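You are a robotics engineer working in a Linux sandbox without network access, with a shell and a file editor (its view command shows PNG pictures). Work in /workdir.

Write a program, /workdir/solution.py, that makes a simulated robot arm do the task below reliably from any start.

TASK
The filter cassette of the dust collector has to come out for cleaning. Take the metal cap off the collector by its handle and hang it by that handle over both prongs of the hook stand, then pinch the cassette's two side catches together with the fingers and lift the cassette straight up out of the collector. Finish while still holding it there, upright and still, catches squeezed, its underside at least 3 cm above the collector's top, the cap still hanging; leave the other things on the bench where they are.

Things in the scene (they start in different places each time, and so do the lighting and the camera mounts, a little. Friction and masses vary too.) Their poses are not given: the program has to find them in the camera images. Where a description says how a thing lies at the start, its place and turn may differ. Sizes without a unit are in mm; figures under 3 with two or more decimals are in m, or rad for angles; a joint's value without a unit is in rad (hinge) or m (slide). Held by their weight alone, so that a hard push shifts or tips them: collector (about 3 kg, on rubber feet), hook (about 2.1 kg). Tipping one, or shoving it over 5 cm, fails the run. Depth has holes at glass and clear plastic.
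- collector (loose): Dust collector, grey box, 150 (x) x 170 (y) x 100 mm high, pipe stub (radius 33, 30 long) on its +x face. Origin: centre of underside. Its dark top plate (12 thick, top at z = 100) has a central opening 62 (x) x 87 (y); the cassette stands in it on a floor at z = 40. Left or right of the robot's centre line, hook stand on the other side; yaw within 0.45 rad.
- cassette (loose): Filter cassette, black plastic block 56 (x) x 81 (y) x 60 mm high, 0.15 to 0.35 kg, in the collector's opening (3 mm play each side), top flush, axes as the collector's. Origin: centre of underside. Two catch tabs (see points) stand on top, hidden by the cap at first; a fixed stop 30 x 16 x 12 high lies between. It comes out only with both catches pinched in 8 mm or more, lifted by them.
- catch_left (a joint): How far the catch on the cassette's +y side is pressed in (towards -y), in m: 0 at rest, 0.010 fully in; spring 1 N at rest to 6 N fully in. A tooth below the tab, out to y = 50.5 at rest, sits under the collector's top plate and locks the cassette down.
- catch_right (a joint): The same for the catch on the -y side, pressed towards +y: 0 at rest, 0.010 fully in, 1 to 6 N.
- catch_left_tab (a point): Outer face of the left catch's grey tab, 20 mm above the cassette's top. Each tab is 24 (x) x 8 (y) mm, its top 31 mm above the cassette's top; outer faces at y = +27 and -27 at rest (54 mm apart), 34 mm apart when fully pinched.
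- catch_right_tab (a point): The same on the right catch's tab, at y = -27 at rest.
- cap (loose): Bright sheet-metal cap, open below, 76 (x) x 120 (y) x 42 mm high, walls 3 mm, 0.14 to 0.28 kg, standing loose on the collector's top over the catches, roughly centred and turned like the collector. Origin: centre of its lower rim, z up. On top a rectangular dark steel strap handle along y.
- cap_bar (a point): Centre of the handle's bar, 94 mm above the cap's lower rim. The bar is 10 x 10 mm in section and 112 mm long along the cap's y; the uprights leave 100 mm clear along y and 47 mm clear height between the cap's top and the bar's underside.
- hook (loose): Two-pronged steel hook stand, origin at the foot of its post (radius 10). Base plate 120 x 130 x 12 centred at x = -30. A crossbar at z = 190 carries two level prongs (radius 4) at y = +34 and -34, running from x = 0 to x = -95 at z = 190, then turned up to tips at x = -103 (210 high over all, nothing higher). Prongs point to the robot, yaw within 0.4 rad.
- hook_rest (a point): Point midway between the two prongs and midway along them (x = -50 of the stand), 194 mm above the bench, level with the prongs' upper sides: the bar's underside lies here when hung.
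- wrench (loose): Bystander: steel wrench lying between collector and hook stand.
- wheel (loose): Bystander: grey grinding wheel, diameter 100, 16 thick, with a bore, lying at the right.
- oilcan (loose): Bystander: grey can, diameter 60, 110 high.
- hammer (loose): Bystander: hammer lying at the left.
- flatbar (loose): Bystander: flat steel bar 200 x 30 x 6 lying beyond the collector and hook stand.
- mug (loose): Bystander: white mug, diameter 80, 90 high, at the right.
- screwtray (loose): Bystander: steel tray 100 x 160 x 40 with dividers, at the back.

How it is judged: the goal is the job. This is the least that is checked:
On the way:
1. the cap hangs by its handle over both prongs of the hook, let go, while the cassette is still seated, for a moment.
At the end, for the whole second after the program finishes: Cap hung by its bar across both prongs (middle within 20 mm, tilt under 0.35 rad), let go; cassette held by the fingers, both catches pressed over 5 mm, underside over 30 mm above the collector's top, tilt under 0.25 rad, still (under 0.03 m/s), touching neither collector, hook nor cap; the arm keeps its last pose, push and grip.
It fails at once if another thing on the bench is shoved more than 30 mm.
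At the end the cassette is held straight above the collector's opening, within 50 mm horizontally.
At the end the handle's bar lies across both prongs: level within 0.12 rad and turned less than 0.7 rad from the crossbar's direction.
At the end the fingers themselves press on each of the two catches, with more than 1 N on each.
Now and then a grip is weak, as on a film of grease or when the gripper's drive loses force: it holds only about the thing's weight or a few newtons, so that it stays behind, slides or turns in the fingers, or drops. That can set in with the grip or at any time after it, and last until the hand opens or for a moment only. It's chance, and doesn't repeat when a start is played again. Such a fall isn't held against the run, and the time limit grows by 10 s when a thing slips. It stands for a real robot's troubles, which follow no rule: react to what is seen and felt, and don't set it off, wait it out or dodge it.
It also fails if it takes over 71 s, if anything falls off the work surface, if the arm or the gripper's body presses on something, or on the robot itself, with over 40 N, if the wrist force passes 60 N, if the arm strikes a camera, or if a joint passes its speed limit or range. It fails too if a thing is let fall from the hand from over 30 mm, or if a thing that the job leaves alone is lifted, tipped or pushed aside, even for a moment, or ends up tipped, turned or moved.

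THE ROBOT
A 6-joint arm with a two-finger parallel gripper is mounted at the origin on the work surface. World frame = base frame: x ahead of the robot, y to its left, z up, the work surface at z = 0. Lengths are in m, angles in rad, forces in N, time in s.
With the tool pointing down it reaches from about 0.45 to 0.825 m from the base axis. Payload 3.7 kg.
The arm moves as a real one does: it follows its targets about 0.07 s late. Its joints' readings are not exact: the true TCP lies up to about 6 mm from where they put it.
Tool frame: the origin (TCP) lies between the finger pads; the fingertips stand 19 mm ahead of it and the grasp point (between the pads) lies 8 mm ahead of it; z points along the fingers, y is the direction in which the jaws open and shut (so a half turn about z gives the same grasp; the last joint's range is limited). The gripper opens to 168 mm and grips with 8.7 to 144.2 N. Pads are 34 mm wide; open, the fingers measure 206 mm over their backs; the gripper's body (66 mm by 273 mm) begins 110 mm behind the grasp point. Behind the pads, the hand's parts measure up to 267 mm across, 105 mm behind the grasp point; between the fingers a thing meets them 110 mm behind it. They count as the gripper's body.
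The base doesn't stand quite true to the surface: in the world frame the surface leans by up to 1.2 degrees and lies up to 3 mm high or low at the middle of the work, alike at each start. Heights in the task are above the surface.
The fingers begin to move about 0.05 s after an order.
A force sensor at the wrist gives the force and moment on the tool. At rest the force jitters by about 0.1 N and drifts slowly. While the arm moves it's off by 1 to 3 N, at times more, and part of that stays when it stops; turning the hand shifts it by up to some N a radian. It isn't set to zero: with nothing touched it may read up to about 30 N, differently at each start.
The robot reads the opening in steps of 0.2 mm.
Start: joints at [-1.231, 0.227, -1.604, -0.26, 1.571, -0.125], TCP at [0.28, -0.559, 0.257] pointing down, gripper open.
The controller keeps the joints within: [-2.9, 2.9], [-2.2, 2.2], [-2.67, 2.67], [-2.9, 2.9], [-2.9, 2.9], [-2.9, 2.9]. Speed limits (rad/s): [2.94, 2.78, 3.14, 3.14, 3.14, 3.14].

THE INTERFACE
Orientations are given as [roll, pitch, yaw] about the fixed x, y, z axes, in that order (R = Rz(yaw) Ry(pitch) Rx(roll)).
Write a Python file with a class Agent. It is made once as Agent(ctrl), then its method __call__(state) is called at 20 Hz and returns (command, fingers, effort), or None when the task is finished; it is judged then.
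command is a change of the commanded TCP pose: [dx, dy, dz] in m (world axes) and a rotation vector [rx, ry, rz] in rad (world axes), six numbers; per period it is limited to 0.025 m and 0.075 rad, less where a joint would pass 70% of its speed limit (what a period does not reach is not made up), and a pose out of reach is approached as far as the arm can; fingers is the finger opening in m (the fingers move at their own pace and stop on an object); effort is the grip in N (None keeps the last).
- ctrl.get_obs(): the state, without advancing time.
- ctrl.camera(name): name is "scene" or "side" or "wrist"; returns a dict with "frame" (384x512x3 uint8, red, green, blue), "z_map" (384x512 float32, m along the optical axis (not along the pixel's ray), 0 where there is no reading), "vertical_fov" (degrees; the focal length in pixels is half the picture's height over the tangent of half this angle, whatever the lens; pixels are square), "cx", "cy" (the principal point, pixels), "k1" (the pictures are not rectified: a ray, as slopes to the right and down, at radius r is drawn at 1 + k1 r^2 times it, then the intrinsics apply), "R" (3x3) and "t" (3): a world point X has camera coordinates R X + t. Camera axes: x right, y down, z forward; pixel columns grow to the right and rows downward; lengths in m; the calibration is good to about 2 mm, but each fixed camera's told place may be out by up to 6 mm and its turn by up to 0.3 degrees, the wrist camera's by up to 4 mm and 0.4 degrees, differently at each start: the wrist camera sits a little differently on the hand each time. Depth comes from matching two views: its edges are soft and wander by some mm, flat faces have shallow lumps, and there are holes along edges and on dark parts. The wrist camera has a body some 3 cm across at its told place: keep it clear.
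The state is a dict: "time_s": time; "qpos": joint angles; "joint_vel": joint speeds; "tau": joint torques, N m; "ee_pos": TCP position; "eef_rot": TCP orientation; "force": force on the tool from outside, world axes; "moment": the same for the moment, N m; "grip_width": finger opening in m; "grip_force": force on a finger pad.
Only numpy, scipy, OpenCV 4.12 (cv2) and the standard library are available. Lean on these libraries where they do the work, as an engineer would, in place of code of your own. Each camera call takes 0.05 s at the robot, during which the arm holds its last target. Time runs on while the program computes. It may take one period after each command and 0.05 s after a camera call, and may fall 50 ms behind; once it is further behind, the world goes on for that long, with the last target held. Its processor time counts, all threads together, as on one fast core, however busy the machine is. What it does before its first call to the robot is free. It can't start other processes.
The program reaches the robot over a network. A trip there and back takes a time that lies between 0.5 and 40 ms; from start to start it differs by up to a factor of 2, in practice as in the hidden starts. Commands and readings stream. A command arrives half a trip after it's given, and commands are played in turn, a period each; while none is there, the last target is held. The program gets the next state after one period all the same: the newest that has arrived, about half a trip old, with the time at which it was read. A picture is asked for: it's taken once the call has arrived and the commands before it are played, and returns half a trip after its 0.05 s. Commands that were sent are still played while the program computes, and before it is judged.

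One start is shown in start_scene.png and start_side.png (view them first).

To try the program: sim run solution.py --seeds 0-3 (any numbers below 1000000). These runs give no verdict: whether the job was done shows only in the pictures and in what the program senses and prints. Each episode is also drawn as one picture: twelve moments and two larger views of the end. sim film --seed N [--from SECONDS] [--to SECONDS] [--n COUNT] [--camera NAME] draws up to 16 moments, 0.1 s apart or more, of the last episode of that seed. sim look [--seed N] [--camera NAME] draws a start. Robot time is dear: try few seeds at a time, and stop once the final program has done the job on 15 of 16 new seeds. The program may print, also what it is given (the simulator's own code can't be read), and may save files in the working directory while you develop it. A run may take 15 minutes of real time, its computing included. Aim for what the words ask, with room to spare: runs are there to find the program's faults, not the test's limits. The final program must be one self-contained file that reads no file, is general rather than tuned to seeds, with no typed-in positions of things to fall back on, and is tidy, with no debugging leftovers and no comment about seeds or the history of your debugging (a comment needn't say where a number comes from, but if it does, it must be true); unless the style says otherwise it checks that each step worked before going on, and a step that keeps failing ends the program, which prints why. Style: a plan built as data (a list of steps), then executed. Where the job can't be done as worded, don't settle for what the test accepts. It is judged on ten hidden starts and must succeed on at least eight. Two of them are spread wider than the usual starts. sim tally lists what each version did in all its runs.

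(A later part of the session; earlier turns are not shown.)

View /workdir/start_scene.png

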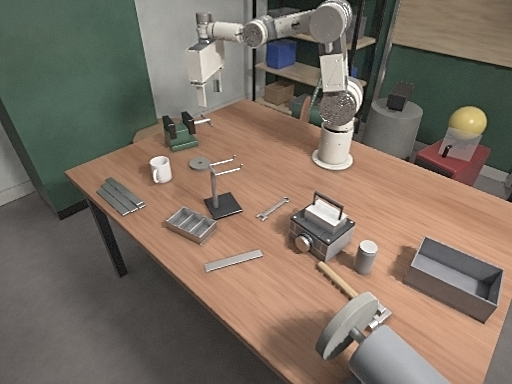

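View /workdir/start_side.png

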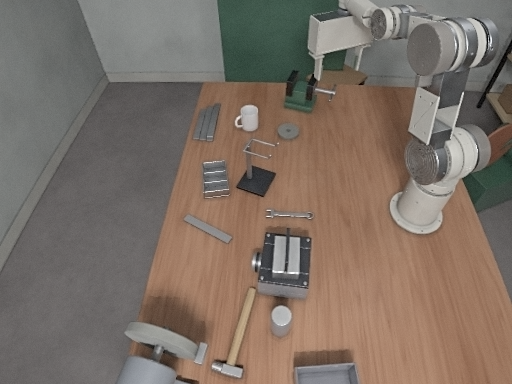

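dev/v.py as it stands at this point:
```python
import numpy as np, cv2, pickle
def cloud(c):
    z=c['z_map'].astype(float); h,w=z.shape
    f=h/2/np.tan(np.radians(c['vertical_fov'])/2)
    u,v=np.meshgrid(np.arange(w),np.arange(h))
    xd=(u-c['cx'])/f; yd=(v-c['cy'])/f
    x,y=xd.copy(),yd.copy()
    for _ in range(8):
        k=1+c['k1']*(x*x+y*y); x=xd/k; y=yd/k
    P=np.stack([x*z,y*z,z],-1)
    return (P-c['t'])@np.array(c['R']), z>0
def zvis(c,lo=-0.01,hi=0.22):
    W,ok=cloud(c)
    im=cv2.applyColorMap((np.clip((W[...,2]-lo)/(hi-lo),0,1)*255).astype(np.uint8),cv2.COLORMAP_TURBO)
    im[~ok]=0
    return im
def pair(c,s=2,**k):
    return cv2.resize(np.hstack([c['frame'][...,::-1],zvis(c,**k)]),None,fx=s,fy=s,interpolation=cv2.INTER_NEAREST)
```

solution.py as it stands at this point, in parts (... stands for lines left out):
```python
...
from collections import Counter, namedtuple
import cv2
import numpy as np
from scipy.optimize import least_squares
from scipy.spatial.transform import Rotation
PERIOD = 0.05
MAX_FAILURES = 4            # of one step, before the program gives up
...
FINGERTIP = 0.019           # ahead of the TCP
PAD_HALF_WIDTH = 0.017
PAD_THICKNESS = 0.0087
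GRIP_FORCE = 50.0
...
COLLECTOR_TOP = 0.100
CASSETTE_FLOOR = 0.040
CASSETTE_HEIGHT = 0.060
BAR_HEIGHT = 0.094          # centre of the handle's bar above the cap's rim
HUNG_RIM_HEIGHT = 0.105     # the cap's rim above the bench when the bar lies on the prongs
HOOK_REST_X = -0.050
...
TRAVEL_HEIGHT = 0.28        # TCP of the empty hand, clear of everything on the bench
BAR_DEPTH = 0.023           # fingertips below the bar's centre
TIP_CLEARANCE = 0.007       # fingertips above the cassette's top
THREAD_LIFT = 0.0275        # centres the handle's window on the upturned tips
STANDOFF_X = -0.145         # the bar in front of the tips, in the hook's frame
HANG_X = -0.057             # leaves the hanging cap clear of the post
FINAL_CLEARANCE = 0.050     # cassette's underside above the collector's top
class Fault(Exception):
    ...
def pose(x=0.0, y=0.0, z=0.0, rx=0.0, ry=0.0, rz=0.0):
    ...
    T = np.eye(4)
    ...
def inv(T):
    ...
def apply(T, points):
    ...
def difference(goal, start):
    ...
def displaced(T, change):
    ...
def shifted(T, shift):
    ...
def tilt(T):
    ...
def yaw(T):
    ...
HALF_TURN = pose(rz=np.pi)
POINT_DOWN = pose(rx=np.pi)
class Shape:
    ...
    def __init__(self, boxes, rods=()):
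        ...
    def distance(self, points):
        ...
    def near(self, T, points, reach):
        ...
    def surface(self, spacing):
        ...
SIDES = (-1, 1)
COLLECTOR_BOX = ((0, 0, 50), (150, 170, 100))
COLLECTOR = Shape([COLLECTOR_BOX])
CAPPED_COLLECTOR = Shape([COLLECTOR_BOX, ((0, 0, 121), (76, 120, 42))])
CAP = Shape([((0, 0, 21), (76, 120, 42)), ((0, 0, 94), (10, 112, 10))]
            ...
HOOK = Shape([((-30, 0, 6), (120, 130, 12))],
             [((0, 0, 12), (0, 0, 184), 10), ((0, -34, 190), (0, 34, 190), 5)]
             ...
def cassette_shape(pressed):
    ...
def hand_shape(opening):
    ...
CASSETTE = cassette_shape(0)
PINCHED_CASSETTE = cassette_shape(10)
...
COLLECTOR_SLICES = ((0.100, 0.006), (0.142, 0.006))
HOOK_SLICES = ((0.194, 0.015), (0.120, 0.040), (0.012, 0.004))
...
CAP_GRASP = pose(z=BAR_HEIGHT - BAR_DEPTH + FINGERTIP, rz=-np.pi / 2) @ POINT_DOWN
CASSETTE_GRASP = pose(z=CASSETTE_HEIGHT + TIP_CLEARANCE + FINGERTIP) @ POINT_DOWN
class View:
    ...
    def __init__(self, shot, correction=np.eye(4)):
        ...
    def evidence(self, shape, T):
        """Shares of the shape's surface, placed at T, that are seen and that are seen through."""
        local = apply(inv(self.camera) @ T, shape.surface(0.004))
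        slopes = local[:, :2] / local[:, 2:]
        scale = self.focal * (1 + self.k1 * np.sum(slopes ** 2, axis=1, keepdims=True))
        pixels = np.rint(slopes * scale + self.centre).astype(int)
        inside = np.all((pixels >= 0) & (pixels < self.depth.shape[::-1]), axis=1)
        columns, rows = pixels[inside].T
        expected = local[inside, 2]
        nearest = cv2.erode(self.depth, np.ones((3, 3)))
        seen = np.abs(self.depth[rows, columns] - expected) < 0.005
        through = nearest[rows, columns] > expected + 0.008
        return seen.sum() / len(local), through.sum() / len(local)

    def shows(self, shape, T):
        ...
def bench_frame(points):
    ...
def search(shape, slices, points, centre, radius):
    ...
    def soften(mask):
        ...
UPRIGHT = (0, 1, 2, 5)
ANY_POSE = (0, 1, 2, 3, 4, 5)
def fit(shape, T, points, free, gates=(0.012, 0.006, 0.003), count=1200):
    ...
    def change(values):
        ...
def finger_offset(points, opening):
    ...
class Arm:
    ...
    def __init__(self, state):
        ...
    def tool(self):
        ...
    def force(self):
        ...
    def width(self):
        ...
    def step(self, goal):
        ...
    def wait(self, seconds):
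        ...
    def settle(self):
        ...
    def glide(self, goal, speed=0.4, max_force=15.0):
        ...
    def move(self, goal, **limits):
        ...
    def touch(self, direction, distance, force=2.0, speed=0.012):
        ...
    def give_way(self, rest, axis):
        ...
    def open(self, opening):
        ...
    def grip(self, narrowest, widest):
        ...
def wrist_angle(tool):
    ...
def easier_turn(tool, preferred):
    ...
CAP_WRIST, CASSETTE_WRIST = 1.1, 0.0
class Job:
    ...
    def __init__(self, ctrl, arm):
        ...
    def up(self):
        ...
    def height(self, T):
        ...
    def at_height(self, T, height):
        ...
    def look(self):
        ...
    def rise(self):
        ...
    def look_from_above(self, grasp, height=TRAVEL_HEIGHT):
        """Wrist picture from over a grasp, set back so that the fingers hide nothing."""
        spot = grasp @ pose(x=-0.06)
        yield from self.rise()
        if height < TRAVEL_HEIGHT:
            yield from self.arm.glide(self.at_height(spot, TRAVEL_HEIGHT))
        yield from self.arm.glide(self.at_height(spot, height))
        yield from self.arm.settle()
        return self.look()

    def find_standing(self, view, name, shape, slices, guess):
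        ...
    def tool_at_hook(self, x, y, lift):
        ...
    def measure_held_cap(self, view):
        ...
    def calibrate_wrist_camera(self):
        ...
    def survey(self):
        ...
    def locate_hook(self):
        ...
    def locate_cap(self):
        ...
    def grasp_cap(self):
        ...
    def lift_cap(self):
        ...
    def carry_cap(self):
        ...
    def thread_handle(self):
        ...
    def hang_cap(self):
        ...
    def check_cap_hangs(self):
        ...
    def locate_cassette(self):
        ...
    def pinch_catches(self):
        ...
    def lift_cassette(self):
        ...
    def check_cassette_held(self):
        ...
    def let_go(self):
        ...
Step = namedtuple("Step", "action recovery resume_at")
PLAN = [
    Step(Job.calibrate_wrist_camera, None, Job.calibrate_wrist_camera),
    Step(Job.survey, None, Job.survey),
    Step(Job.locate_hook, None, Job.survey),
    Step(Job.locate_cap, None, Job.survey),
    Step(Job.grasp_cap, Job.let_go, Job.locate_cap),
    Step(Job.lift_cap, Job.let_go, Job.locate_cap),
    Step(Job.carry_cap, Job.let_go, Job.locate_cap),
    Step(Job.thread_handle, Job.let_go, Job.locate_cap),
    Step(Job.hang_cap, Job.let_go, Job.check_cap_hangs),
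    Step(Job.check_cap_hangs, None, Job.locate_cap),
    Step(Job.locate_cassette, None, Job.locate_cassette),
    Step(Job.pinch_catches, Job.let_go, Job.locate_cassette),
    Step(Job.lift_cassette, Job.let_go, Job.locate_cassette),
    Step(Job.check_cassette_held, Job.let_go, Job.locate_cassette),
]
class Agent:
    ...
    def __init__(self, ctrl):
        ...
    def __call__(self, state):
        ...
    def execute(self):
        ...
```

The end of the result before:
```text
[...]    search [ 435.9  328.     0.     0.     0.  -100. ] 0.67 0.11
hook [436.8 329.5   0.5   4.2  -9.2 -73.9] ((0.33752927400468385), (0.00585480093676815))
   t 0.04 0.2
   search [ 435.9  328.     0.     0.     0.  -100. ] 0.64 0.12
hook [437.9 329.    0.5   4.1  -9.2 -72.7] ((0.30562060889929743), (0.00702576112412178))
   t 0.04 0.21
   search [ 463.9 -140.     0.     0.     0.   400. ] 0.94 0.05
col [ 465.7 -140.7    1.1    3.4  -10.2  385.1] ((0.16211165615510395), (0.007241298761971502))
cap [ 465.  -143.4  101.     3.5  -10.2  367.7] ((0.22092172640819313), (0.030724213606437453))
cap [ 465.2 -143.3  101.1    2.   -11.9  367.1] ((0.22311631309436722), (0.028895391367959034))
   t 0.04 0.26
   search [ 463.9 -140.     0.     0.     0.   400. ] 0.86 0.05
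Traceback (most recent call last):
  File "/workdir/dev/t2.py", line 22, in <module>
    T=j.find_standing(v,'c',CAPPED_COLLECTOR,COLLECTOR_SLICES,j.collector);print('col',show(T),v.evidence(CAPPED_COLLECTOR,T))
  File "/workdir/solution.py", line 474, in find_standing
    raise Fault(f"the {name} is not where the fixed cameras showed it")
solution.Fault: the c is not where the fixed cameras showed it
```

```bash
cd /workdir/dev; cat > t3.py <<'E'
import sys,time,pickle,glob;sys.path.insert(0,'/workdir')
from solution import *
def top(P,T,zlo,zhi,rects=(),s=4,n=900):
    L=apply(inv(T),P)*1000;L=L[(L[:,2]>zlo)&(L[:,2]<zhi)];L=L[np.argsort(L[:,2])]
    im=np.zeros((n,n,3),np.uint8)
    col=cv2.applyColorMap(np.uint8((L[:,2]-zlo)/(zhi-zlo)*255)[:,None],cv2.COLORMAP_TURBO)[:,0]
    for p,c in zip(L,col): cv2.circle(im,(int(n/2+p[0]*s),int(n/2-p[1]*s)),2,c.tolist(),-1)
    for a,b in rects: cv2.rectangle(im,(int(n/2-a*s/2),int(n/2-b*s/2)),(int(n/2+a*s/2),int(n/2+b*s/2)),(255,255,255))
    return im
if __name__=='__main__':
  ims=[]
  for k,g in ((0,pose(.44,.144,0,rz=-.4)),(1,pose(.465,-.14,0,rz=.39))):
    pics,log=pickle.load(open('p1_%d.pkl'%k,'rb'))
    v=View(pics[5][1]);b=bench_frame(v.points);L=apply(inv(b),v.points)
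    T=fit(CAPPED_COLLECTOR,g,L[L[:,2]>.02],UPRIGHT)
    ims.append(top(L,T,20,210,[(150,170),(76,120)]))
  cv2.imwrite('a.png',np.hstack(ims))
E
python3 t3.py
```

View /workdir/dev/a.png

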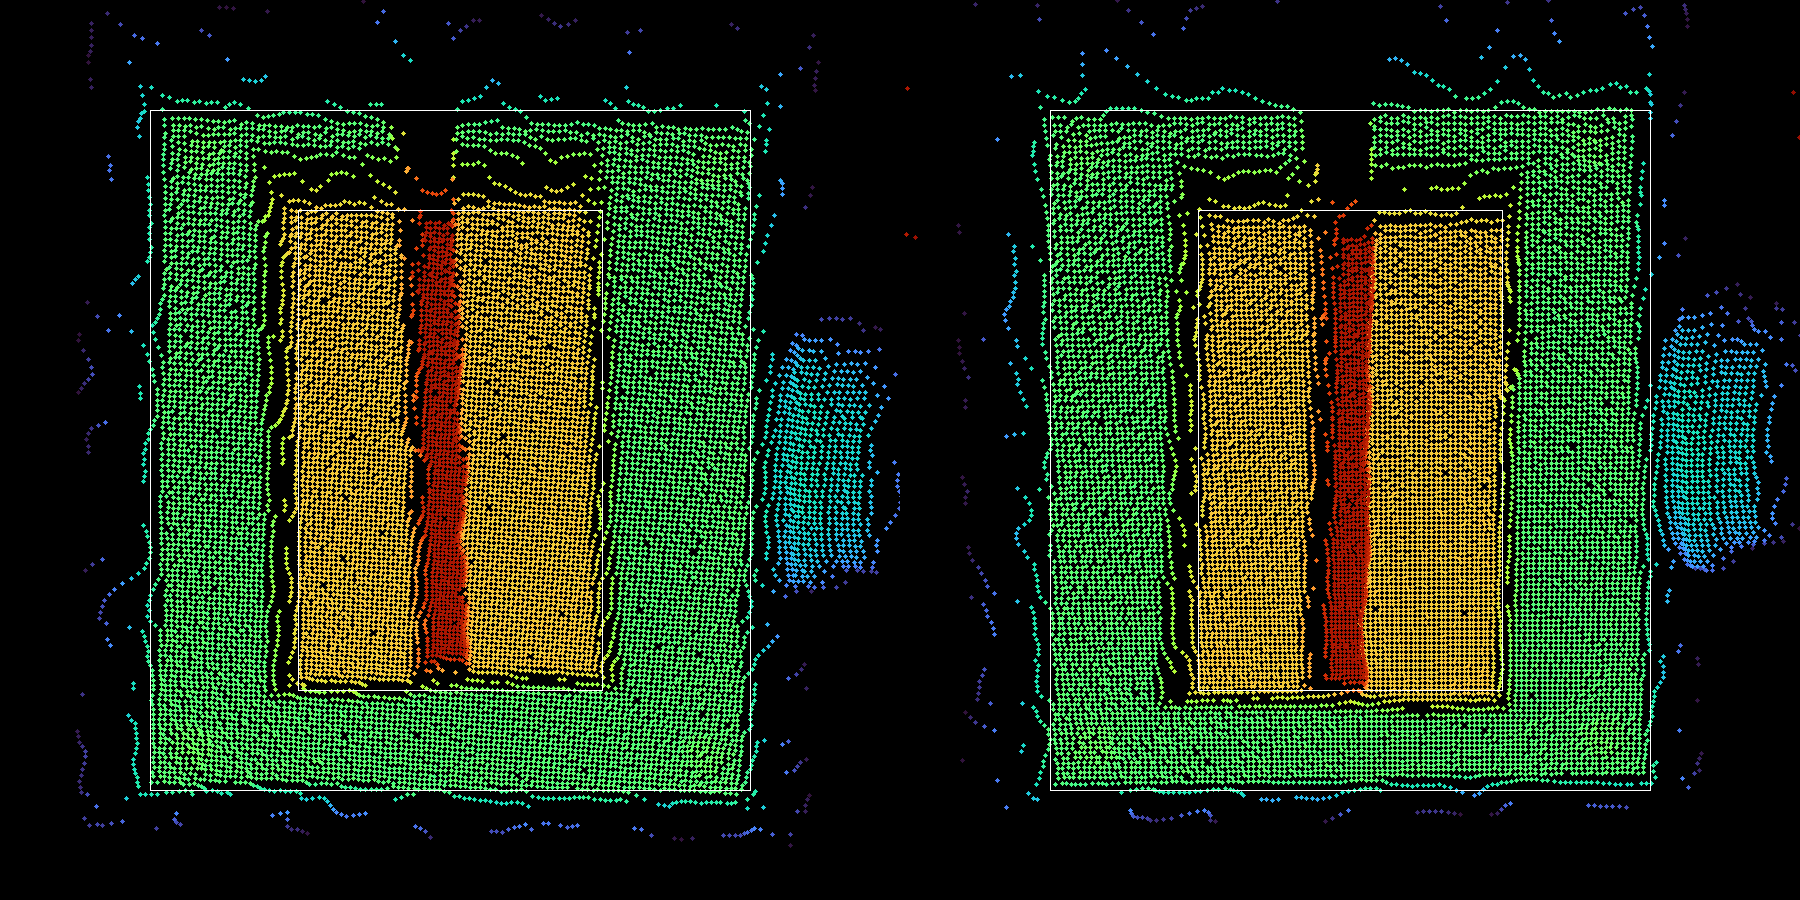

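```bash
cd /workdir; sed -i 's/spot = grasp @ pose(x=-0.06)/spot = grasp @ pose(x=-0.08, y=0.01)/; s/cv2.erode(self.depth, np.ones((3, 3)))/cv2.erode(self.depth, np.ones((5, 5)))/' solution.py
cat > dev/tail.py <<'E'


# ---- development wrapper: logs everything
import pickle as _pk, glob as _gl, functools as _ft
np.set_printoptions(precision=1, suppress=True, linewidth=170)
_Base = Agent
def _show(T): return np.r_[T[:3,3], Rotation.from_matrix(T[:3,:3]).as_rotvec()]*1000
class _Ctrl:
    def __init__(s, c, a): s.c, s.a = c, a
    def get_obs(s): return s.c.get_obs()
    def camera(s, n):
        p = s.c.camera(n); s.a.pics.append((n, p, s.a.arm.state, s.a.now(), {k:v for k,v in vars(s.a.job).items() if k not in ('ctrl','arm')})); return p
class Agent(_Base):
    def __init__(s, ctrl):
        s.pics, s.log, s.last, s.marks = [], [], None, []
        super().__init__(_Ctrl(ctrl, s))
    def now(s):
        g = s.commands.gi_yieldfrom if not s.commands.gi_running else None
        return g.__name__ if g is not None else s.last
    def __call__(s, st):
        try:
            r = super().__call__(st)
        except Exception:
            import traceback; print(traceback.format_exc()); r = None
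        n = s.now()
        if n != s.last:
            s.marks.append('%s %.1f' % (n, st['time_s']))
            if s.last in ('lift_cap','carry_cap') and s.job.in_hand is not None:
                print('  in hand', _show(CAP_GRASP @ s.job.in_hand), 'w %.1f' % (st['grip_width']*1000))
            s.last = n
        r = INJECT(s, st, r, n)
        s.log.append((st, r, n))
        if r is None or (st['time_s'] > 66 and len(s.log) % 40 == 0):
            if not hasattr(s, 'file'): s.file = '/workdir/dev/r_%03d.pkl' % len(_gl.glob('/workdir/dev/r_*.pkl'))
            _pk.dump((s.pics, s.log), open(s.file, 'wb'))
            print(s.file, '|', ', '.join(s.marks))
        return r
def INJECT(s, st, r, n): return r
E
cat > dev/go.sh <<'E'
#!/bin/bash
cd /workdir; cat solution.py dev/tail.py $2 > dev/run.py; sim run dev/run.py --seeds $1 | sed 's/np.float64//g'
E
chmod +x dev/go.sh; dev/go.sh 0-1
```

```text
seed 0: ran (25.59 s, 1.22 s of it while the program computed)
  peaks (forces smoothed over 0.04 s; joint_speed as a share of its limit): {'wrist_N': 14.26, 'joint_speed': 0.55}
  printed:
      in hand [-0.1 -0.7 -0.1  2.6  1.  -2.9] w 9.6
      in hand [ 0.3 -1.1 -0.2  2.2  2.1  0.2] w 9.6
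    hung [-4.7  2.2  0.1] 0.0024397356131522527 0.002418052360238424
    cassette [-0.3 -0.9 40.1  0.   0.  -0. ]
    held [  0.1  -0.9 149.6  -5.2  -1.6  -6.2] ((0.23328067403896788), (0.0))
    Done: the cap hangs on the hook and the cassette is held above the collector
    /workdir/dev/r_000.pkl | calibrate_wrist_camera 0.0, survey 0.0, locate_hook 0.2, locate_cap 3.2, grasp_cap 4.9, lift_cap 7.7, carry_cap 8.8, thread_handle 11.3, hang_cap 12.9, check_cap_hangs 14.9, locate_cassette 16.4, pinch_catches 18.6, lift_cassette 21.4, check_cassette_held 23.8
seed 1: ran (30.18 s, 1.23 s of it while the program computed)
  peaks (forces smoothed over 0.04 s; joint_speed as a share of its limit): {'wrist_N': 15.23, 'joint_speed': 0.69}
  printed:
      in hand [-0.7  0.4  0.9  1.5  0.7 -0.4] w 9.3
      in hand [-0.8  0.3  1.   2.   2.6  2.9] w 9.3
    hung [-4.8  2.7  0.3] 0.0009614644822642881 0.00950263432837917
    cassette [-3.5 -0.6 40.   0.  -0.   0. ]
    held [ -2.9  -0.1 149.5   2.1  -3.4   1. ] ((0.22643496577145866), (0.0))
    Done: the cap hangs on the hook and the cassette is held above the collector
    /workdir/dev/r_001.pkl | calibrate_wrist_camera 0.0, survey 0.0, locate_hook 0.2, locate_cap 4.7, grasp_cap 7.2, lift_cap 9.6, carry_cap 10.9, thread_handle 14.9, hang_cap 16.5, check_cap_hangs 18.4, locate_cassette 19.9, pinch_catches 23.5, lift_cassette 26.0, check_cassette_held 28.4
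seed 0 drawn, picture: /workdir/pics/film_6_0.png
seed 1 drawn, picture: /workdir/pics/film_6_1.png
2 run
```

View /workdir/pics/film_6_1.png

```bash
cd /workdir/dev; cat > tr.py <<'E'
import sys,pickle,numpy as np
np.set_printoptions(precision=1,suppress=True,linewidth=170)
pics,log=pickle.load(open('/workdir/dev/r_%03d.pkl'%int(sys.argv[1]),'rb'))
a,b=float(sys.argv[2]),float(sys.argv[3]);k=int(sys.argv[4]) if len(sys.argv)>4 else 1
F0=log[0][0]['force'];M0=log[0][0]['moment']
for st,r,n in log[::k]:
    if a<=st['time_s']<=b: print('%.2f %-12s'%(st['time_s'],str(n)[:12]),st['ee_pos']*1000,'F',st['force']-F0,'M',(st['moment']-M0)*100,'w %.1f g %.1f'%(st['grip_width']*1000,st['grip_force']), (r[0][:3]*1000 if r else None))
E
python3 tr.py 1 8.7 10.6 2;echo; python3 tr.py 1 17.2 18.6;echo; python3 tr.py 1 25 28.6
python3 -c "
from v import *
pics,log=pickle.load(open('r_001.pkl','rb'))
print([(p[0],p[3]) for p in pics])
I=[pair(p[1],1,hi=.26)[:300] for p in pics[4:]]
cv2.imwrite('a.png',np.vstack([np.hstack(I[i:i+2]) for i in (0,2,4)]))"
```

View /workdir/dev/a.png

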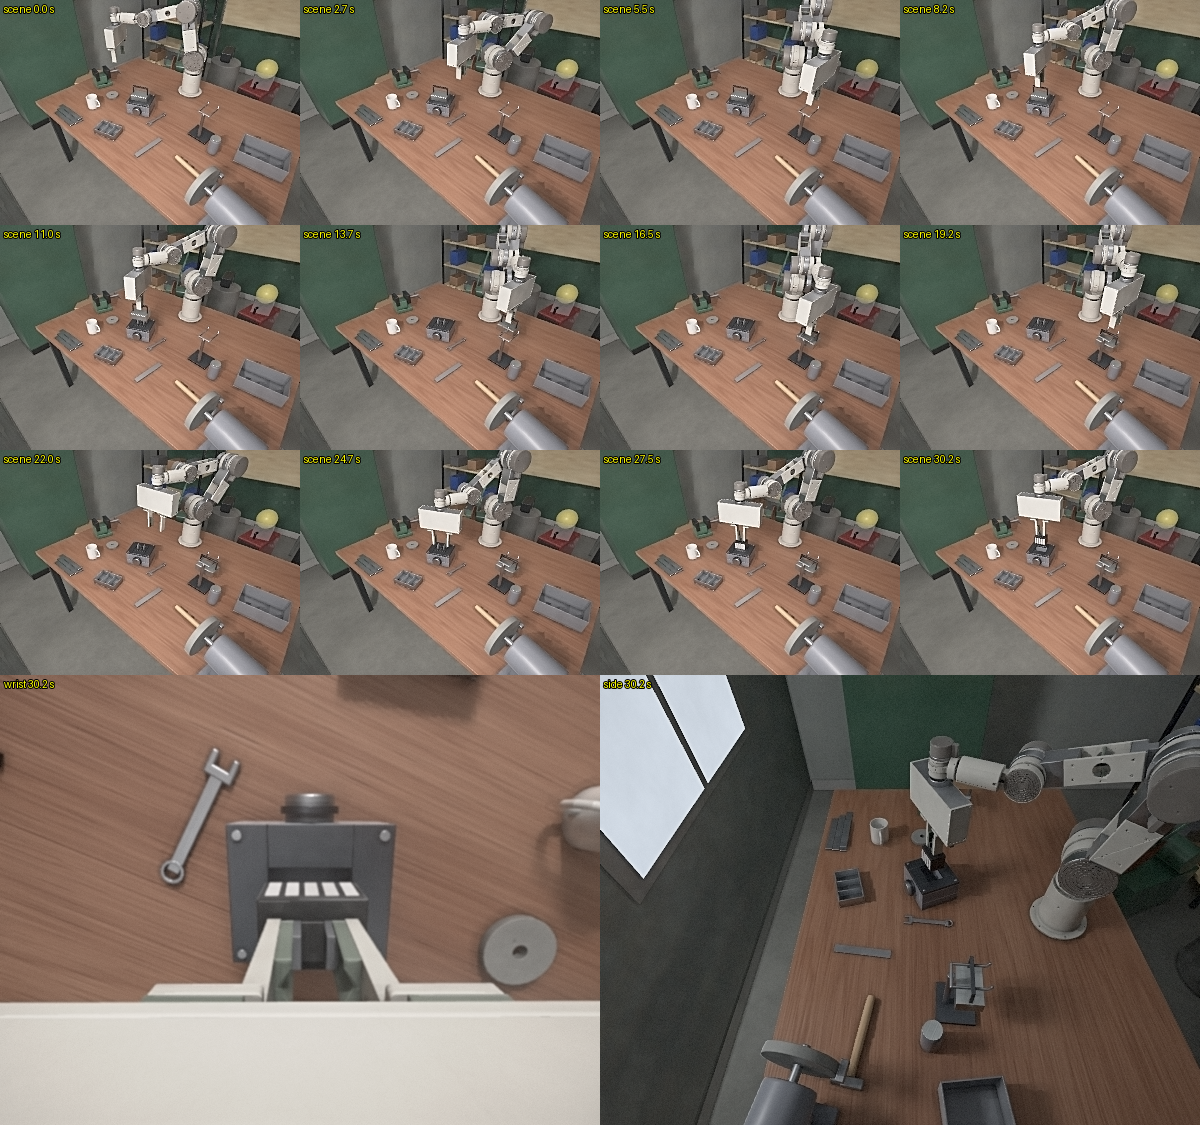

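```text
8.72 grasp_cap    [ 464.6 -144.   200. ] F [-0.1  0.  -0.7] M [-1.9  2.1  0. ] w 50.0 g 0.0 [ 0.   0.  -2.3]
8.82 grasp_cap    [ 464.4 -144.   193.4] F [ 0.1 -0.3 -0.6] M [-2.7  2.2 -0.2] w 50.0 g 0.0 [ 0.   0.  -0.5]
8.92 grasp_cap    [ 464.4 -143.9  190.3] F [-0.3  0.1 -0.9] M [-2.6  2.3  0.8] w 50.0 g 0.0 [0. 0. 0.]
9.02 grasp_cap    [ 464.6 -144.   190.3] F [ 0.  -0.   0.2] M [-3.4  0.6 -0.1] w 50.0 g 0.0 [0. 0. 0.]
9.12 grasp_cap    [ 464.6 -144.   190.5] F [ 0.  -0.1  0.2] M [-2.9  1.6  0.9] w 48.3 g 0.0 [0. 0. 0.]
9.22 grasp_cap    [ 464.6 -144.1  190.6] F [ 0.  -0.1  0.2] M [-2.1  2.   0.2] w 35.5 g 0.0 [0. 0. 0.]
9.32 grasp_cap    [ 464.6 -144.1  190.6] F [-0.1 -0.   0.1] M [-2.1  1.3  0.4] w 20.3 g 0.0 [0. 0. 0.]
9.42 grasp_cap    [ 464.6 -144.1  190.6] F [-0.4 -0.2 -2.5] M [-4.5  7.6  0.6] w 9.3 g 50.0 [0. 0. 0.]
9.52 grasp_cap    [ 464.6 -144.   190.6] F [-0.  -0.  -1.8] M [-3.   2.2  0.5] w 9.3 g 50.0 [0. 0. 0.]
9.62 lift_cap     [ 464.6 -144.1  190.6] F [ 0.1  0.  -1.8] M [-3.   1.3  0.1] w 9.3 g 50.0 [-0.  -0.   0.4]
9.72 lift_cap     [ 464.6 -144.1  190.7] F [ 0.3 -0.2 -2. ] M [-5.  -1.   0.5] w 9.3 g 50.0 [-0. -0.  2.]
9.82 lift_cap     [ 464.2 -143.9  192.3] F [ 0.1 -0.  -3. ] M [-2.3  3.   0.8] w 9.3 g 50.0 [-0.  -0.   3.4]
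9.92 lift_cap     [ 464.3 -144.   198.1] F [-0.2  0.1 -3.1] M [-2.   2.4  0.1] w 9.3 g 50.0 [-0.  -0.   4.3]
10.02 lift_cap     [ 464.6 -144.3  206.9] F [ 0.1  0.3 -2.7] M [-2.5  1.9  1.1] w 9.3 g 50.0 [-0.  -0.   4.8]
10.12 lift_cap     [ 464.7 -144.5  216.8] F [ 0.2 -0.2 -1.9] M [-1.5  2.9  0.6] w 9.3 g 50.0 [-0.  -0.   4.6]
10.22 lift_cap     [ 464.8 -144.6  226.7] F [ 0.3 -0.4 -1.6] M [-1.4  2.8  0. ] w 9.3 g 50.0 [-0.  -0.   3.9]
10.32 lift_cap     [ 464.8 -144.7  235.7] F [ 0.5 -0.4 -1.5] M [-1.4  2.9  1. ] w 9.3 g 50.0 [-0.  -0.   2.7]
10.42 lift_cap     [ 464.7 -144.7  242.3] F [-0.   0.1 -1.5] M [-1.4  3.7  1.5] w 9.3 g 50.0 [-0.  -0.   1.2]
10.52 lift_cap     [ 464.6 -144.7  245.8] F [ 0.3 -0.2 -1.4] M [-1.   3.3  0.4] w 9.3 g 50.0 [0. 0. 0.]

17.21 hang_cap     [379.6 331.9 197.6] F [-0.   0.5 -1.4] M [ 2.2 -1.1  4. ] w 9.3 g 50.0 [0. 0. 0.]
17.26 hang_cap     [379.7 332.  197.7] F [-0.2  0.  -1.9] M [0.4 1.3 3.6] w 9.3 g 50.0 [0.2 0.1 0.6]
17.31 hang_cap     [379.7 332.  197.8] F [ 0.   0.1 -2.1] M [-0.6  1.2  4.2] w 9.3 g 50.0 [0.2 0.1 0.6]
17.36 hang_cap     [379.7 332.  198.1] F [ 0.  -0.1 -2.3] M [-1.2  2.1  4.3] w 9.3 g 50.0 [0. 0. 0.]
17.41 hang_cap     [379.8 332.1 198.6] F [-0.3 -0.1 -2.2] M [-2.1  2.5  4.2] w 9.3 g 50.0 [0. 0. 0.]
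17.46 hang_cap     [380.  332.1 199.1] F [ 0.  -0.  -1.6] M [-1.6  1.3  3.7] w 9.3 g 50.0 [0. 0. 0.]
17.51 hang_cap     [380.  332.2 199.4] F [-0. -0. -2.] M [-0.8  1.8  4. ] w 9.3 g 50.0 [ 0.   0.  -0.6]
17.56 hang_cap     [380.  332.2 199.4] F [-0.2 -0.1 -2.2] M [-2.4  3.8  4.1] w 9.3 g 50.0 [ 0.   0.  -0.6]
17.61 hang_cap     [380.3 332.4 199.7] F [-0.6 -0.1 -2.1] M [-3.9  5.8  4.2] w 9.3 g 50.0 [ 0.   0.  -0.6]
17.66 hang_cap     [380.8 332.7 200. ] F [-0.2  0.  -1.6] M [-0.2  0.9  2.9] w 9.3 g 50.0 [ 0.   0.  -0.6]
17.71 hang_cap     [381.1 332.9 199.9] F [ 0.2  0.3 -1.6] M [ 1.2 -0.5  3.7] w 9.3 g 50.0 [ 0.   0.  -0.6]
17.76 hang_cap     [381.  332.8 199.1] F [-0.   0.2 -1.8] M [-0.7  1.4  3.2] w 9.3 g 50.0 [ 0.   0.  -0.6]
17.81 hang_cap     [380.8 332.7 198. ] F [-0.1  0.  -2. ] M [-2.2  4.3  3.2] w 9.3 g 50.0 [ 0.   0.  -0.6]
17.86 hang_cap     [380.6 332.6 197. ] F [ 0.2  0.1 -1.9] M [-2.6  3.5  3.8] w 9.3 g 50.0 [ 0.   0.  -0.6]
17.91 hang_cap     [380.5 332.6 196.1] F [-0.   0.  -2.1] M [-1.9  4.4  3.7] w 9.3 g 50.0 [ 0.   0.  -0.6]
17.96 hang_cap     [380.4 332.5 195.3] F [-0.1  0.1 -2.3] M [-1.7  3.3  3.6] w 9.3 g 50.0 [ 0.   0.  -0.6]
18.01 hang_cap     [380.4 332.5 194.7] F [-0.2  0.  -2.1] M [-1.6  3.5  3.9] w 9.3 g 50.0 [ 0.   0.  -0.6]
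18.06 hang_cap     [380.5 332.6 194.2] F [-1.9 -1.1  6.1] M [-29.   47.2   4. ] w 9.3 g 50.0 [-0.  -0.   1.2]
18.11 hang_cap     [380.9 332.8 194.2] F [-1.3 -0.9  7.3] M [-26.4  36.4   3.6] w 9.3 g 50.0 [0. 0. 0.]
18.16 hang_cap     [380.9 332.8 194.2] F [0.6 0.2 6.7] M [  9.9 -18.8   3.8] w 9.3 g 50.0 [0. 0. 0.]
18.21 hang_cap     [380.7 332.7 194.2] F [-0.3 -0.1  0.1] M [-2.3  4.3  4. ] w 11.3 g 0.0 [0. 0. 0.]
18.26 hang_cap     [380.4 332.5 193.9] F [-0.  -0.3 -0.3] M [-3.4  4.9  4.6] w 16.9 g 0.0 [0. 0. 0.]
18.31 hang_cap     [380.3 332.4 193.8] F [-0.1 -0.3 -0.1] M [-2.3  3.4  4. ] w 23.8 g 0.0 [0. 0. 0.]
18.36 check_cap_ha [380.2 332.4 193.7] F [-0.1 -0.1  0. ] M [-2.   2.7  4.5] w 29.2 g 0.0 [-0.  -0.   1.5]
18.41 check_cap_ha [380.1 332.4 193.7] F [ 0.4 -0.   0.4] M [ 1.  -3.1  3.9] w 31.1 g 0.0 [-0.  -0.   4.4]
18.46 check_cap_ha [379.7 332.1 193.7] F [-0.  -0.1 -1. ] M [ 0.8 -0.   3.5] w 31.6 g 0.0 [-0.1 -0.   7. ]
18.51 check_cap_ha [378.9 331.6 195.3] F [-0.5 -0.  -2.9] M [-1.1  3.1  3.6] w 31.8 g 0.0 [-0.1 -0.   9.1]
18.56 check_cap_ha [378.4 331.3 199.9] F [-0.6 -0.4 -3.3] M [-1.7  2.7  3.8] w 31.8 g 0.0 [-0.1 -0.1 10.6]

25.03 pinch_catche [ 458.7 -141.8  128. ] F [ 0.4  0.5 -0.7] M [-4.4  2.6 -7.3] w 80.1 g 0.0 [ 0.   0.  -0.4]
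25.08 pinch_catche [ 458.7 -141.9  126.4] F [ 0.5  0.7 -0.4] M [-4.6  2.5 -7.6] w 80.1 g 0.0 [0. 0. 0.]
25.13 pinch_catche [ 458.6 -141.9  125.7] F [ 0.3  0.8 -0.6] M [-4.4  3.3 -6.9] w 80.1 g 0.0 [0. 0. 0.]
25.18 pinch_catche [ 458.8 -141.9  125.7] F [0.6 0.5 0.5] M [-5.4 -0.2 -7.8] w 80.1 g 0.0 [0. 0. 0.]
25.23 pinch_catche [ 458.9 -141.9  125.9] F [0.3 0.6 0.2] M [-4.9  1.9 -7.1] w 80.1 g 0.0 [0. 0. 0.]
25.28 pinch_catche [ 459.  -141.8  126.2] F [0.4 0.6 0.3] M [-4.3  3.2 -6.7] w 80.1 g 0.0 [0. 0. 0.]
25.33 pinch_catche [ 459.1 -141.8  126.4] F [0.3 0.7 0.3] M [-3.5  3.1 -7.4] w 80.1 g 0.0 [0. 0. 0.]
25.38 pinch_catche [ 459.2 -141.8  126.5] F [0.2 0.6 0.2] M [-3.8  3.2 -7.2] w 80.1 g 0.0 [0. 0. 0.]
25.43 pinch_catche [ 459.2 -141.7  126.5] F [0.3 0.6 0.2] M [-3.8  1.8 -6.9] w 78.2 g 0.0 [0. 0. 0.]
25.48 pinch_catche [ 459.2 -141.7  126.5] F [ 0.3  0.5 -0. ] M [-4.8  2.2 -7.2] w 72.5 g 0.0 [0. 0. 0.]
25.53 pinch_catche [ 459.2 -141.7  126.5] F [ 0.4  0.6 -0. ] M [-4.5  3.6 -7.7] w 65.7 g 0.0 [0. 0. 0.]
25.58 pinch_catche [ 459.2 -141.6  126.5] F [0.3 0.7 0. ] M [-4.4  3.  -7.4] w 58.1 g 0.0 [0. 0. 0.]
25.63 pinch_catche [ 459.2 -141.7  126.6] F [-0.   0.7  1.8] M [-2.6  7.4 -7.2] w 50.5 g 2.0 [0. 0. 0.]
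25.68 pinch_catche [ 459.2 -141.7  126.6] F [-0.1  0.1  2.8] M [-9.6 16.1 -8.8] w 42.6 g 3.9 [0. 0. 0.]
25.73 pinch_catche [ 459.3 -141.7  126.6] F [-0.4  0.1  3.6] M [-9.8 26.3 -9.2] w 34.8 g 5.8 [0. 0. 0.]
25.78 pinch_catche [ 459.7 -142.   127.1] F [-6.7  3.5 22.6] M [ 94.4 200.5  -6.8] w 27.4 g 50.6 [-0.2  0.1 -0. ]
25.83 pinch_catche [ 459.8 -142.1  127.3] F [-0.5  0.8  2.6] M [14.1 32.9 -7.5] w 27.2 g 50.0 [0. 0. 0.]
25.88 pinch_catche [ 459.8 -142.   127.3] F [-0.2  0.7  0.9] M [ 9.2 25.1 -6.8] w 27.2 g 50.0 [0. 0. 0.]
25.93 pinch_catche [ 459.8 -142.   127.3] F [0.3 0.5 1.8] M [-1.5  5.9 -7.2] w 27.2 g 50.0 [0. 0. 0.]
25.98 lift_cassett [ 459.8 -142.   127.3] F [0.6 0.3 2.2] M [-7.4 -2.4 -7.2] w 27.2 g 50.0 [-0.  -0.   0.6]
26.03 lift_cassett [ 459.8 -142.   127.3] F [ 1.2 -0.1  3.5] M [-14.9 -18.3  -6.9] w 27.2 g 50.0 [-0.  -0.   0.7]
26.08 lift_cassett [ 459.6 -141.9  127.3] F [ 2.4 -0.6  5.4] M [-31.  -48.   -8.6] w 27.4 g 50.1 [ 0.  -0.   0.8]
26.13 lift_cassett [ 459.1 -141.7  127.3] F [ 1.5 -0.3  3.1] M [-22.  -36.3  -9. ] w 27.2 g 50.0 [-0.  -0.   0.9]
26.18 lift_cassett [ 458.4 -141.3  127.4] F [ 0.4  0.6 -2. ] M [-2.3 -5.3 -7.7] w 27.2 g 50.0 [-0. -0.  1.]
26.23 lift_cassett [ 457.8 -141.   127.7] F [ 0.1  0.7 -3.4] M [-1.1  8.1 -7.1] w 27.2 g 49.9 [-0.  -0.   1.2]
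26.28 lift_cassett [ 457.8 -141.   128.6] F [ 0.2  0.5 -3.2] M [-6.3  4.5 -7.3] w 27.2 g 49.9 [-0.  -0.   1.4]
26.33 lift_cassett [ 458.  -141.1  130. ] F [ 0.5  0.7 -2.9] M [-4.   2.6 -7.5] w 27.2 g 49.9 [-0.  -0.   1.6]
26.38 lift_cassett [ 458.3 -141.3  131.6] F [ 0.1  0.5 -2.9] M [-4.7  2.6 -7.6] w 27.2 g 49.9 [-0.  -0.   1.8]
26.43 lift_cassett [ 458.4 -141.3  133.3] F [ 0.2  0.3 -3.1] M [-5.1  1.2 -7.4] w 27.2 g 49.9 [-0.  -0.   2.1]
26.48 lift_cassett [ 458.5 -141.4  135.2] F [ 0.3  0.6 -3.1] M [-4.5  2.7 -7.6] w 27.2 g 49.9 [-0.  -0.   2.4]
26.53 lift_cassett [ 458.6 -141.4  137.2] F [-0.1  0.2 -3.2] M [-4.9  2.9 -6.9] w 27.2 g 49.9 [-0.  -0.   2.8]
26.58 lift_cassett [ 458.6 -141.4  139.6] F [ 0.2  0.7 -3.3] M [-5.   3.3 -6.8] w 27.2 g 49.9 [-0. -0.  3.]
26.63 lift_cassett [ 458.6 -141.4  142.2] F [ 0.1  0.5 -3. ] M [-3.6  4.  -7.6] w 27.2 g 49.9 [-0. -0.  3.]
26.68 lift_cassett [ 458.7 -141.5  145.2] F [ 0.1  0.6 -2.8] M [-3.6  5.  -7.5] w 27.2 g 49.9 [-0. -0.  3.]
26.73 lift_cassett [ 458.8 -141.5  148.5] F [-0.2  0.3 -2.4] M [-3.6  3.6 -7.2] w 27.2 g 49.9 [-0. -0.  3.]
26.78 lift_cassett [ 459.  -141.6  151.8] F [ 0.1  0.5 -2.4] M [-6.1  3.8 -7.3] w 27.2 g 49.9 [-0. -0.  3.]
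26.83 lift_cassett [ 459.1 -141.6  155. ] F [-0.1  0.7 -2.3] M [-4.2  3.3 -7.3] w 27.2 g 49.9 [-0. -0.  3.]
26.88 lift_cassett [ 459.1 -141.6  158. ] F [ 0.1  0.7 -2.5] M [-4.   3.7 -7.2] w 27.2 g 49.9 [-0. -0.  3.]
26.93 lift_cassett [ 459.  -141.6  161. ] F [ 0.   0.8 -2.3] M [-4.1  3.8 -7.6] w 27.2 g 49.9 [-0. -0.  3.]
26.98 lift_cassett [ 459.  -141.5  163.8] F [ 0.1  0.8 -2.6] M [-4.2  3.8 -7.5] w 27.2 g 49.9 [-0. -0.  3.]
27.03 lift_cassett [ 458.9 -141.5  166.7] F [ 0.1  1.  -2.4] M [-4.   3.6 -7.3] w 27.2 g 49.9 [-0. -0.  3.]
27.08 lift_cassett [ 458.9 -141.5  169.6] F [ 0.1  0.5 -2.6] M [-3.6  3.6 -7.1] w 27.2 g 49.9 [-0. -0.  3.]
27.13 lift_cassett [ 458.9 -141.4  172.6] F [ 0.3  0.3 -2.6] M [-4.1  3.9 -7.9] w 27.2 g 49.9 [-0. -0.  3.]
27.18 lift_cassett [ 458.8 -141.4  175.6] F [-0.1  0.5 -2.7] M [-4.2  3.9 -6.9] w 27.2 g 49.9 [-0. -0.  3.]
27.23 lift_cassett [ 458.8 -141.4  178.6] F [ 0.2  0.7 -2.5] M [-4.8  3.9 -7.7] w 27.2 g 49.9 [-0. -0.  3.]
27.28 lift_cassett [ 458.8 -141.4  181.6] F [-0.1  0.5 -2.7] M [-4.7  4.6 -7.2] w 27.2 g 49.9 [-0. -0.  3.]
27.33 lift_cassett [ 458.8 -141.4  184.6] F [ 0.3  0.5 -2.6] M [-4.1  3.5 -6.7] w 27.2 g 49.9 [-0. -0.  3.]
27.38 lift_cassett [ 458.8 -141.4  187.6] F [ 0.2  0.9 -2.4] M [-3.5  3.4 -7.5] w 27.2 g 49.9 [-0. -0.  3.]
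27.43 lift_cassett [ 458.8 -141.4  190.6] F [ 0.   0.7 -2.8] M [-3.9  3.6 -7.3] w 27.2 g 49.9 [-0. -0.  3.]
27.48 lift_cassett [ 458.8 -141.5  193.6] F [ 0.1  0.5 -2.7] M [-3.9  4.2 -7.6] w 27.2 g 49.9 [-0. -0.  3.]
27.53 lift_cassett [ 458.7 -141.5  196.6] F [ 0.3  0.5 -2.5] M [-3.8  4.6 -7.2] w 27.2 g 49.9 [-0. -0.  3.]
27.58 lift_cassett [ 458.7 -141.6  199.6] F [ 0.   0.8 -2.6] M [-3.3  4.7 -7.3] w 27.2 g 49.9 [-0. -0.  3.]
27.63 lift_cassett [ 458.7 -141.6  202.6] F [ 0.3  0.4 -2.9] M [-4.   3.6 -7.1] w 27.2 g 49.9 [-0. -0.  3.]
27.68 lift_cassett [ 458.7 -141.6  205.6] F [ 0.3  0.3 -2.3] M [-4.3  3.6 -7.7] w 27.2 g 49.9 [-0. -0.  3.]
27.73 lift_cassett [ 458.6 -141.6  208.6] F [ 0.1  0.5 -2.9] M [-4.1  3.2 -7.2] w 27.2 g 49.9 [-0. -0.  3.]
27.78 lift_cassett [ 458.6 -141.7  211.6] F [-0.1  0.6 -2.6] M [-4.6  2.7 -7.8] w 27.2 g 49.9 [-0. -0.  3.]
27.83 lift_cassett [ 458.6 -141.7  214.6] F [ 0.3  0.6 -2.5] M [-3.6  3.9 -7.6] w 27.2 g 49.9 [-0. -0.  3.]
27.88 lift_cassett [ 458.6 -141.7  217.6] F [ 0.2  0.5 -2.7] M [-4.2  4.3 -6.6] w 27.2 g 49.9 [-0. -0.  3.]
27.93 lift_cassett [ 458.6 -141.7  220.6] F [ 0.2  0.6 -2.6] M [-3.7  3.8 -7.2] w 27.2 g 49.9 [-0. -0.  3.]
27.98 lift_cassett [ 458.5 -141.7  223.6] F [ 0.3  0.4 -2.8] M [-4.   4.  -8.1] w 27.2 g 49.9 [-0.  -0.   2.6]
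28.03 lift_cassett [ 458.5 -141.7  226.6] F [ 0.3  0.8 -2.6] M [-3.   4.4 -7.7] w 27.2 g 49.9 [-0. -0.  2.]
28.08 lift_cassett [ 458.6 -141.7  229.5] F [ 0.4  0.6 -2.3] M [-3.6  4.3 -7.6] w 27.2 g 49.9 [-0.  -0.   1.5]
28.13 lift_cassett [ 458.7 -141.8  232.1] F [ 0.6  0.8 -1.7] M [-3.8  3.5 -7.4] w 27.2 g 49.9 [-0.  -0.   1.1]
28.18 lift_cassett [ 458.8 -141.8  234. ] F [ 0.2  0.6 -1.9] M [-4.1  3.3 -7.5] w 27.2 g 49.9 [-0.  -0.   0.8]
28.23 lift_cassett [ 458.8 -141.8  235.2] F [ 0.4  0.5 -2.2] M [-4.3  3.9 -7.3] w 27.2 g 49.9 [-0.  -0.   0.6]
28.28 lift_cassett [ 458.6 -141.8  235.9] F [ 0.4  0.4 -2.4] M [-4.5  3.9 -7.4] w 27.2 g 49.9 [0. 0. 0.]
28.33 lift_cassett [ 458.5 -141.7  236.3] F [ 0.4  0.4 -2.7] M [-3.6  5.4 -7.5] w 27.2 g 49.9 [0. 0. 0.]
28.38 lift_cassett [ 458.5 -141.7  236.5] F [ 0.4  0.3 -2.4] M [-3.7  2.7 -7.7] w 27.2 g 49.9 [0. 0. 0.]
28.43 check_casset [ 458.5 -141.7  236.5] F [ 0.2  0.4 -2.9] M [-4.8  3.4 -8.1] w 27.2 g 49.9 [0. 0. 0.]
[('wrist', 'calibrate_wrist_camera'), ('scene', 'survey'), ('side', 'survey'), ('wrist', 'locate_hook'), ('wrist', 'locate_cap'), ('wrist', 'lift_cap'), ('wrist', 'carry_cap'), ('wrist', 'check_cap_hangs'), ('wrist', 'locate_cassette'), ('wrist', 'lift_cassette')]
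```

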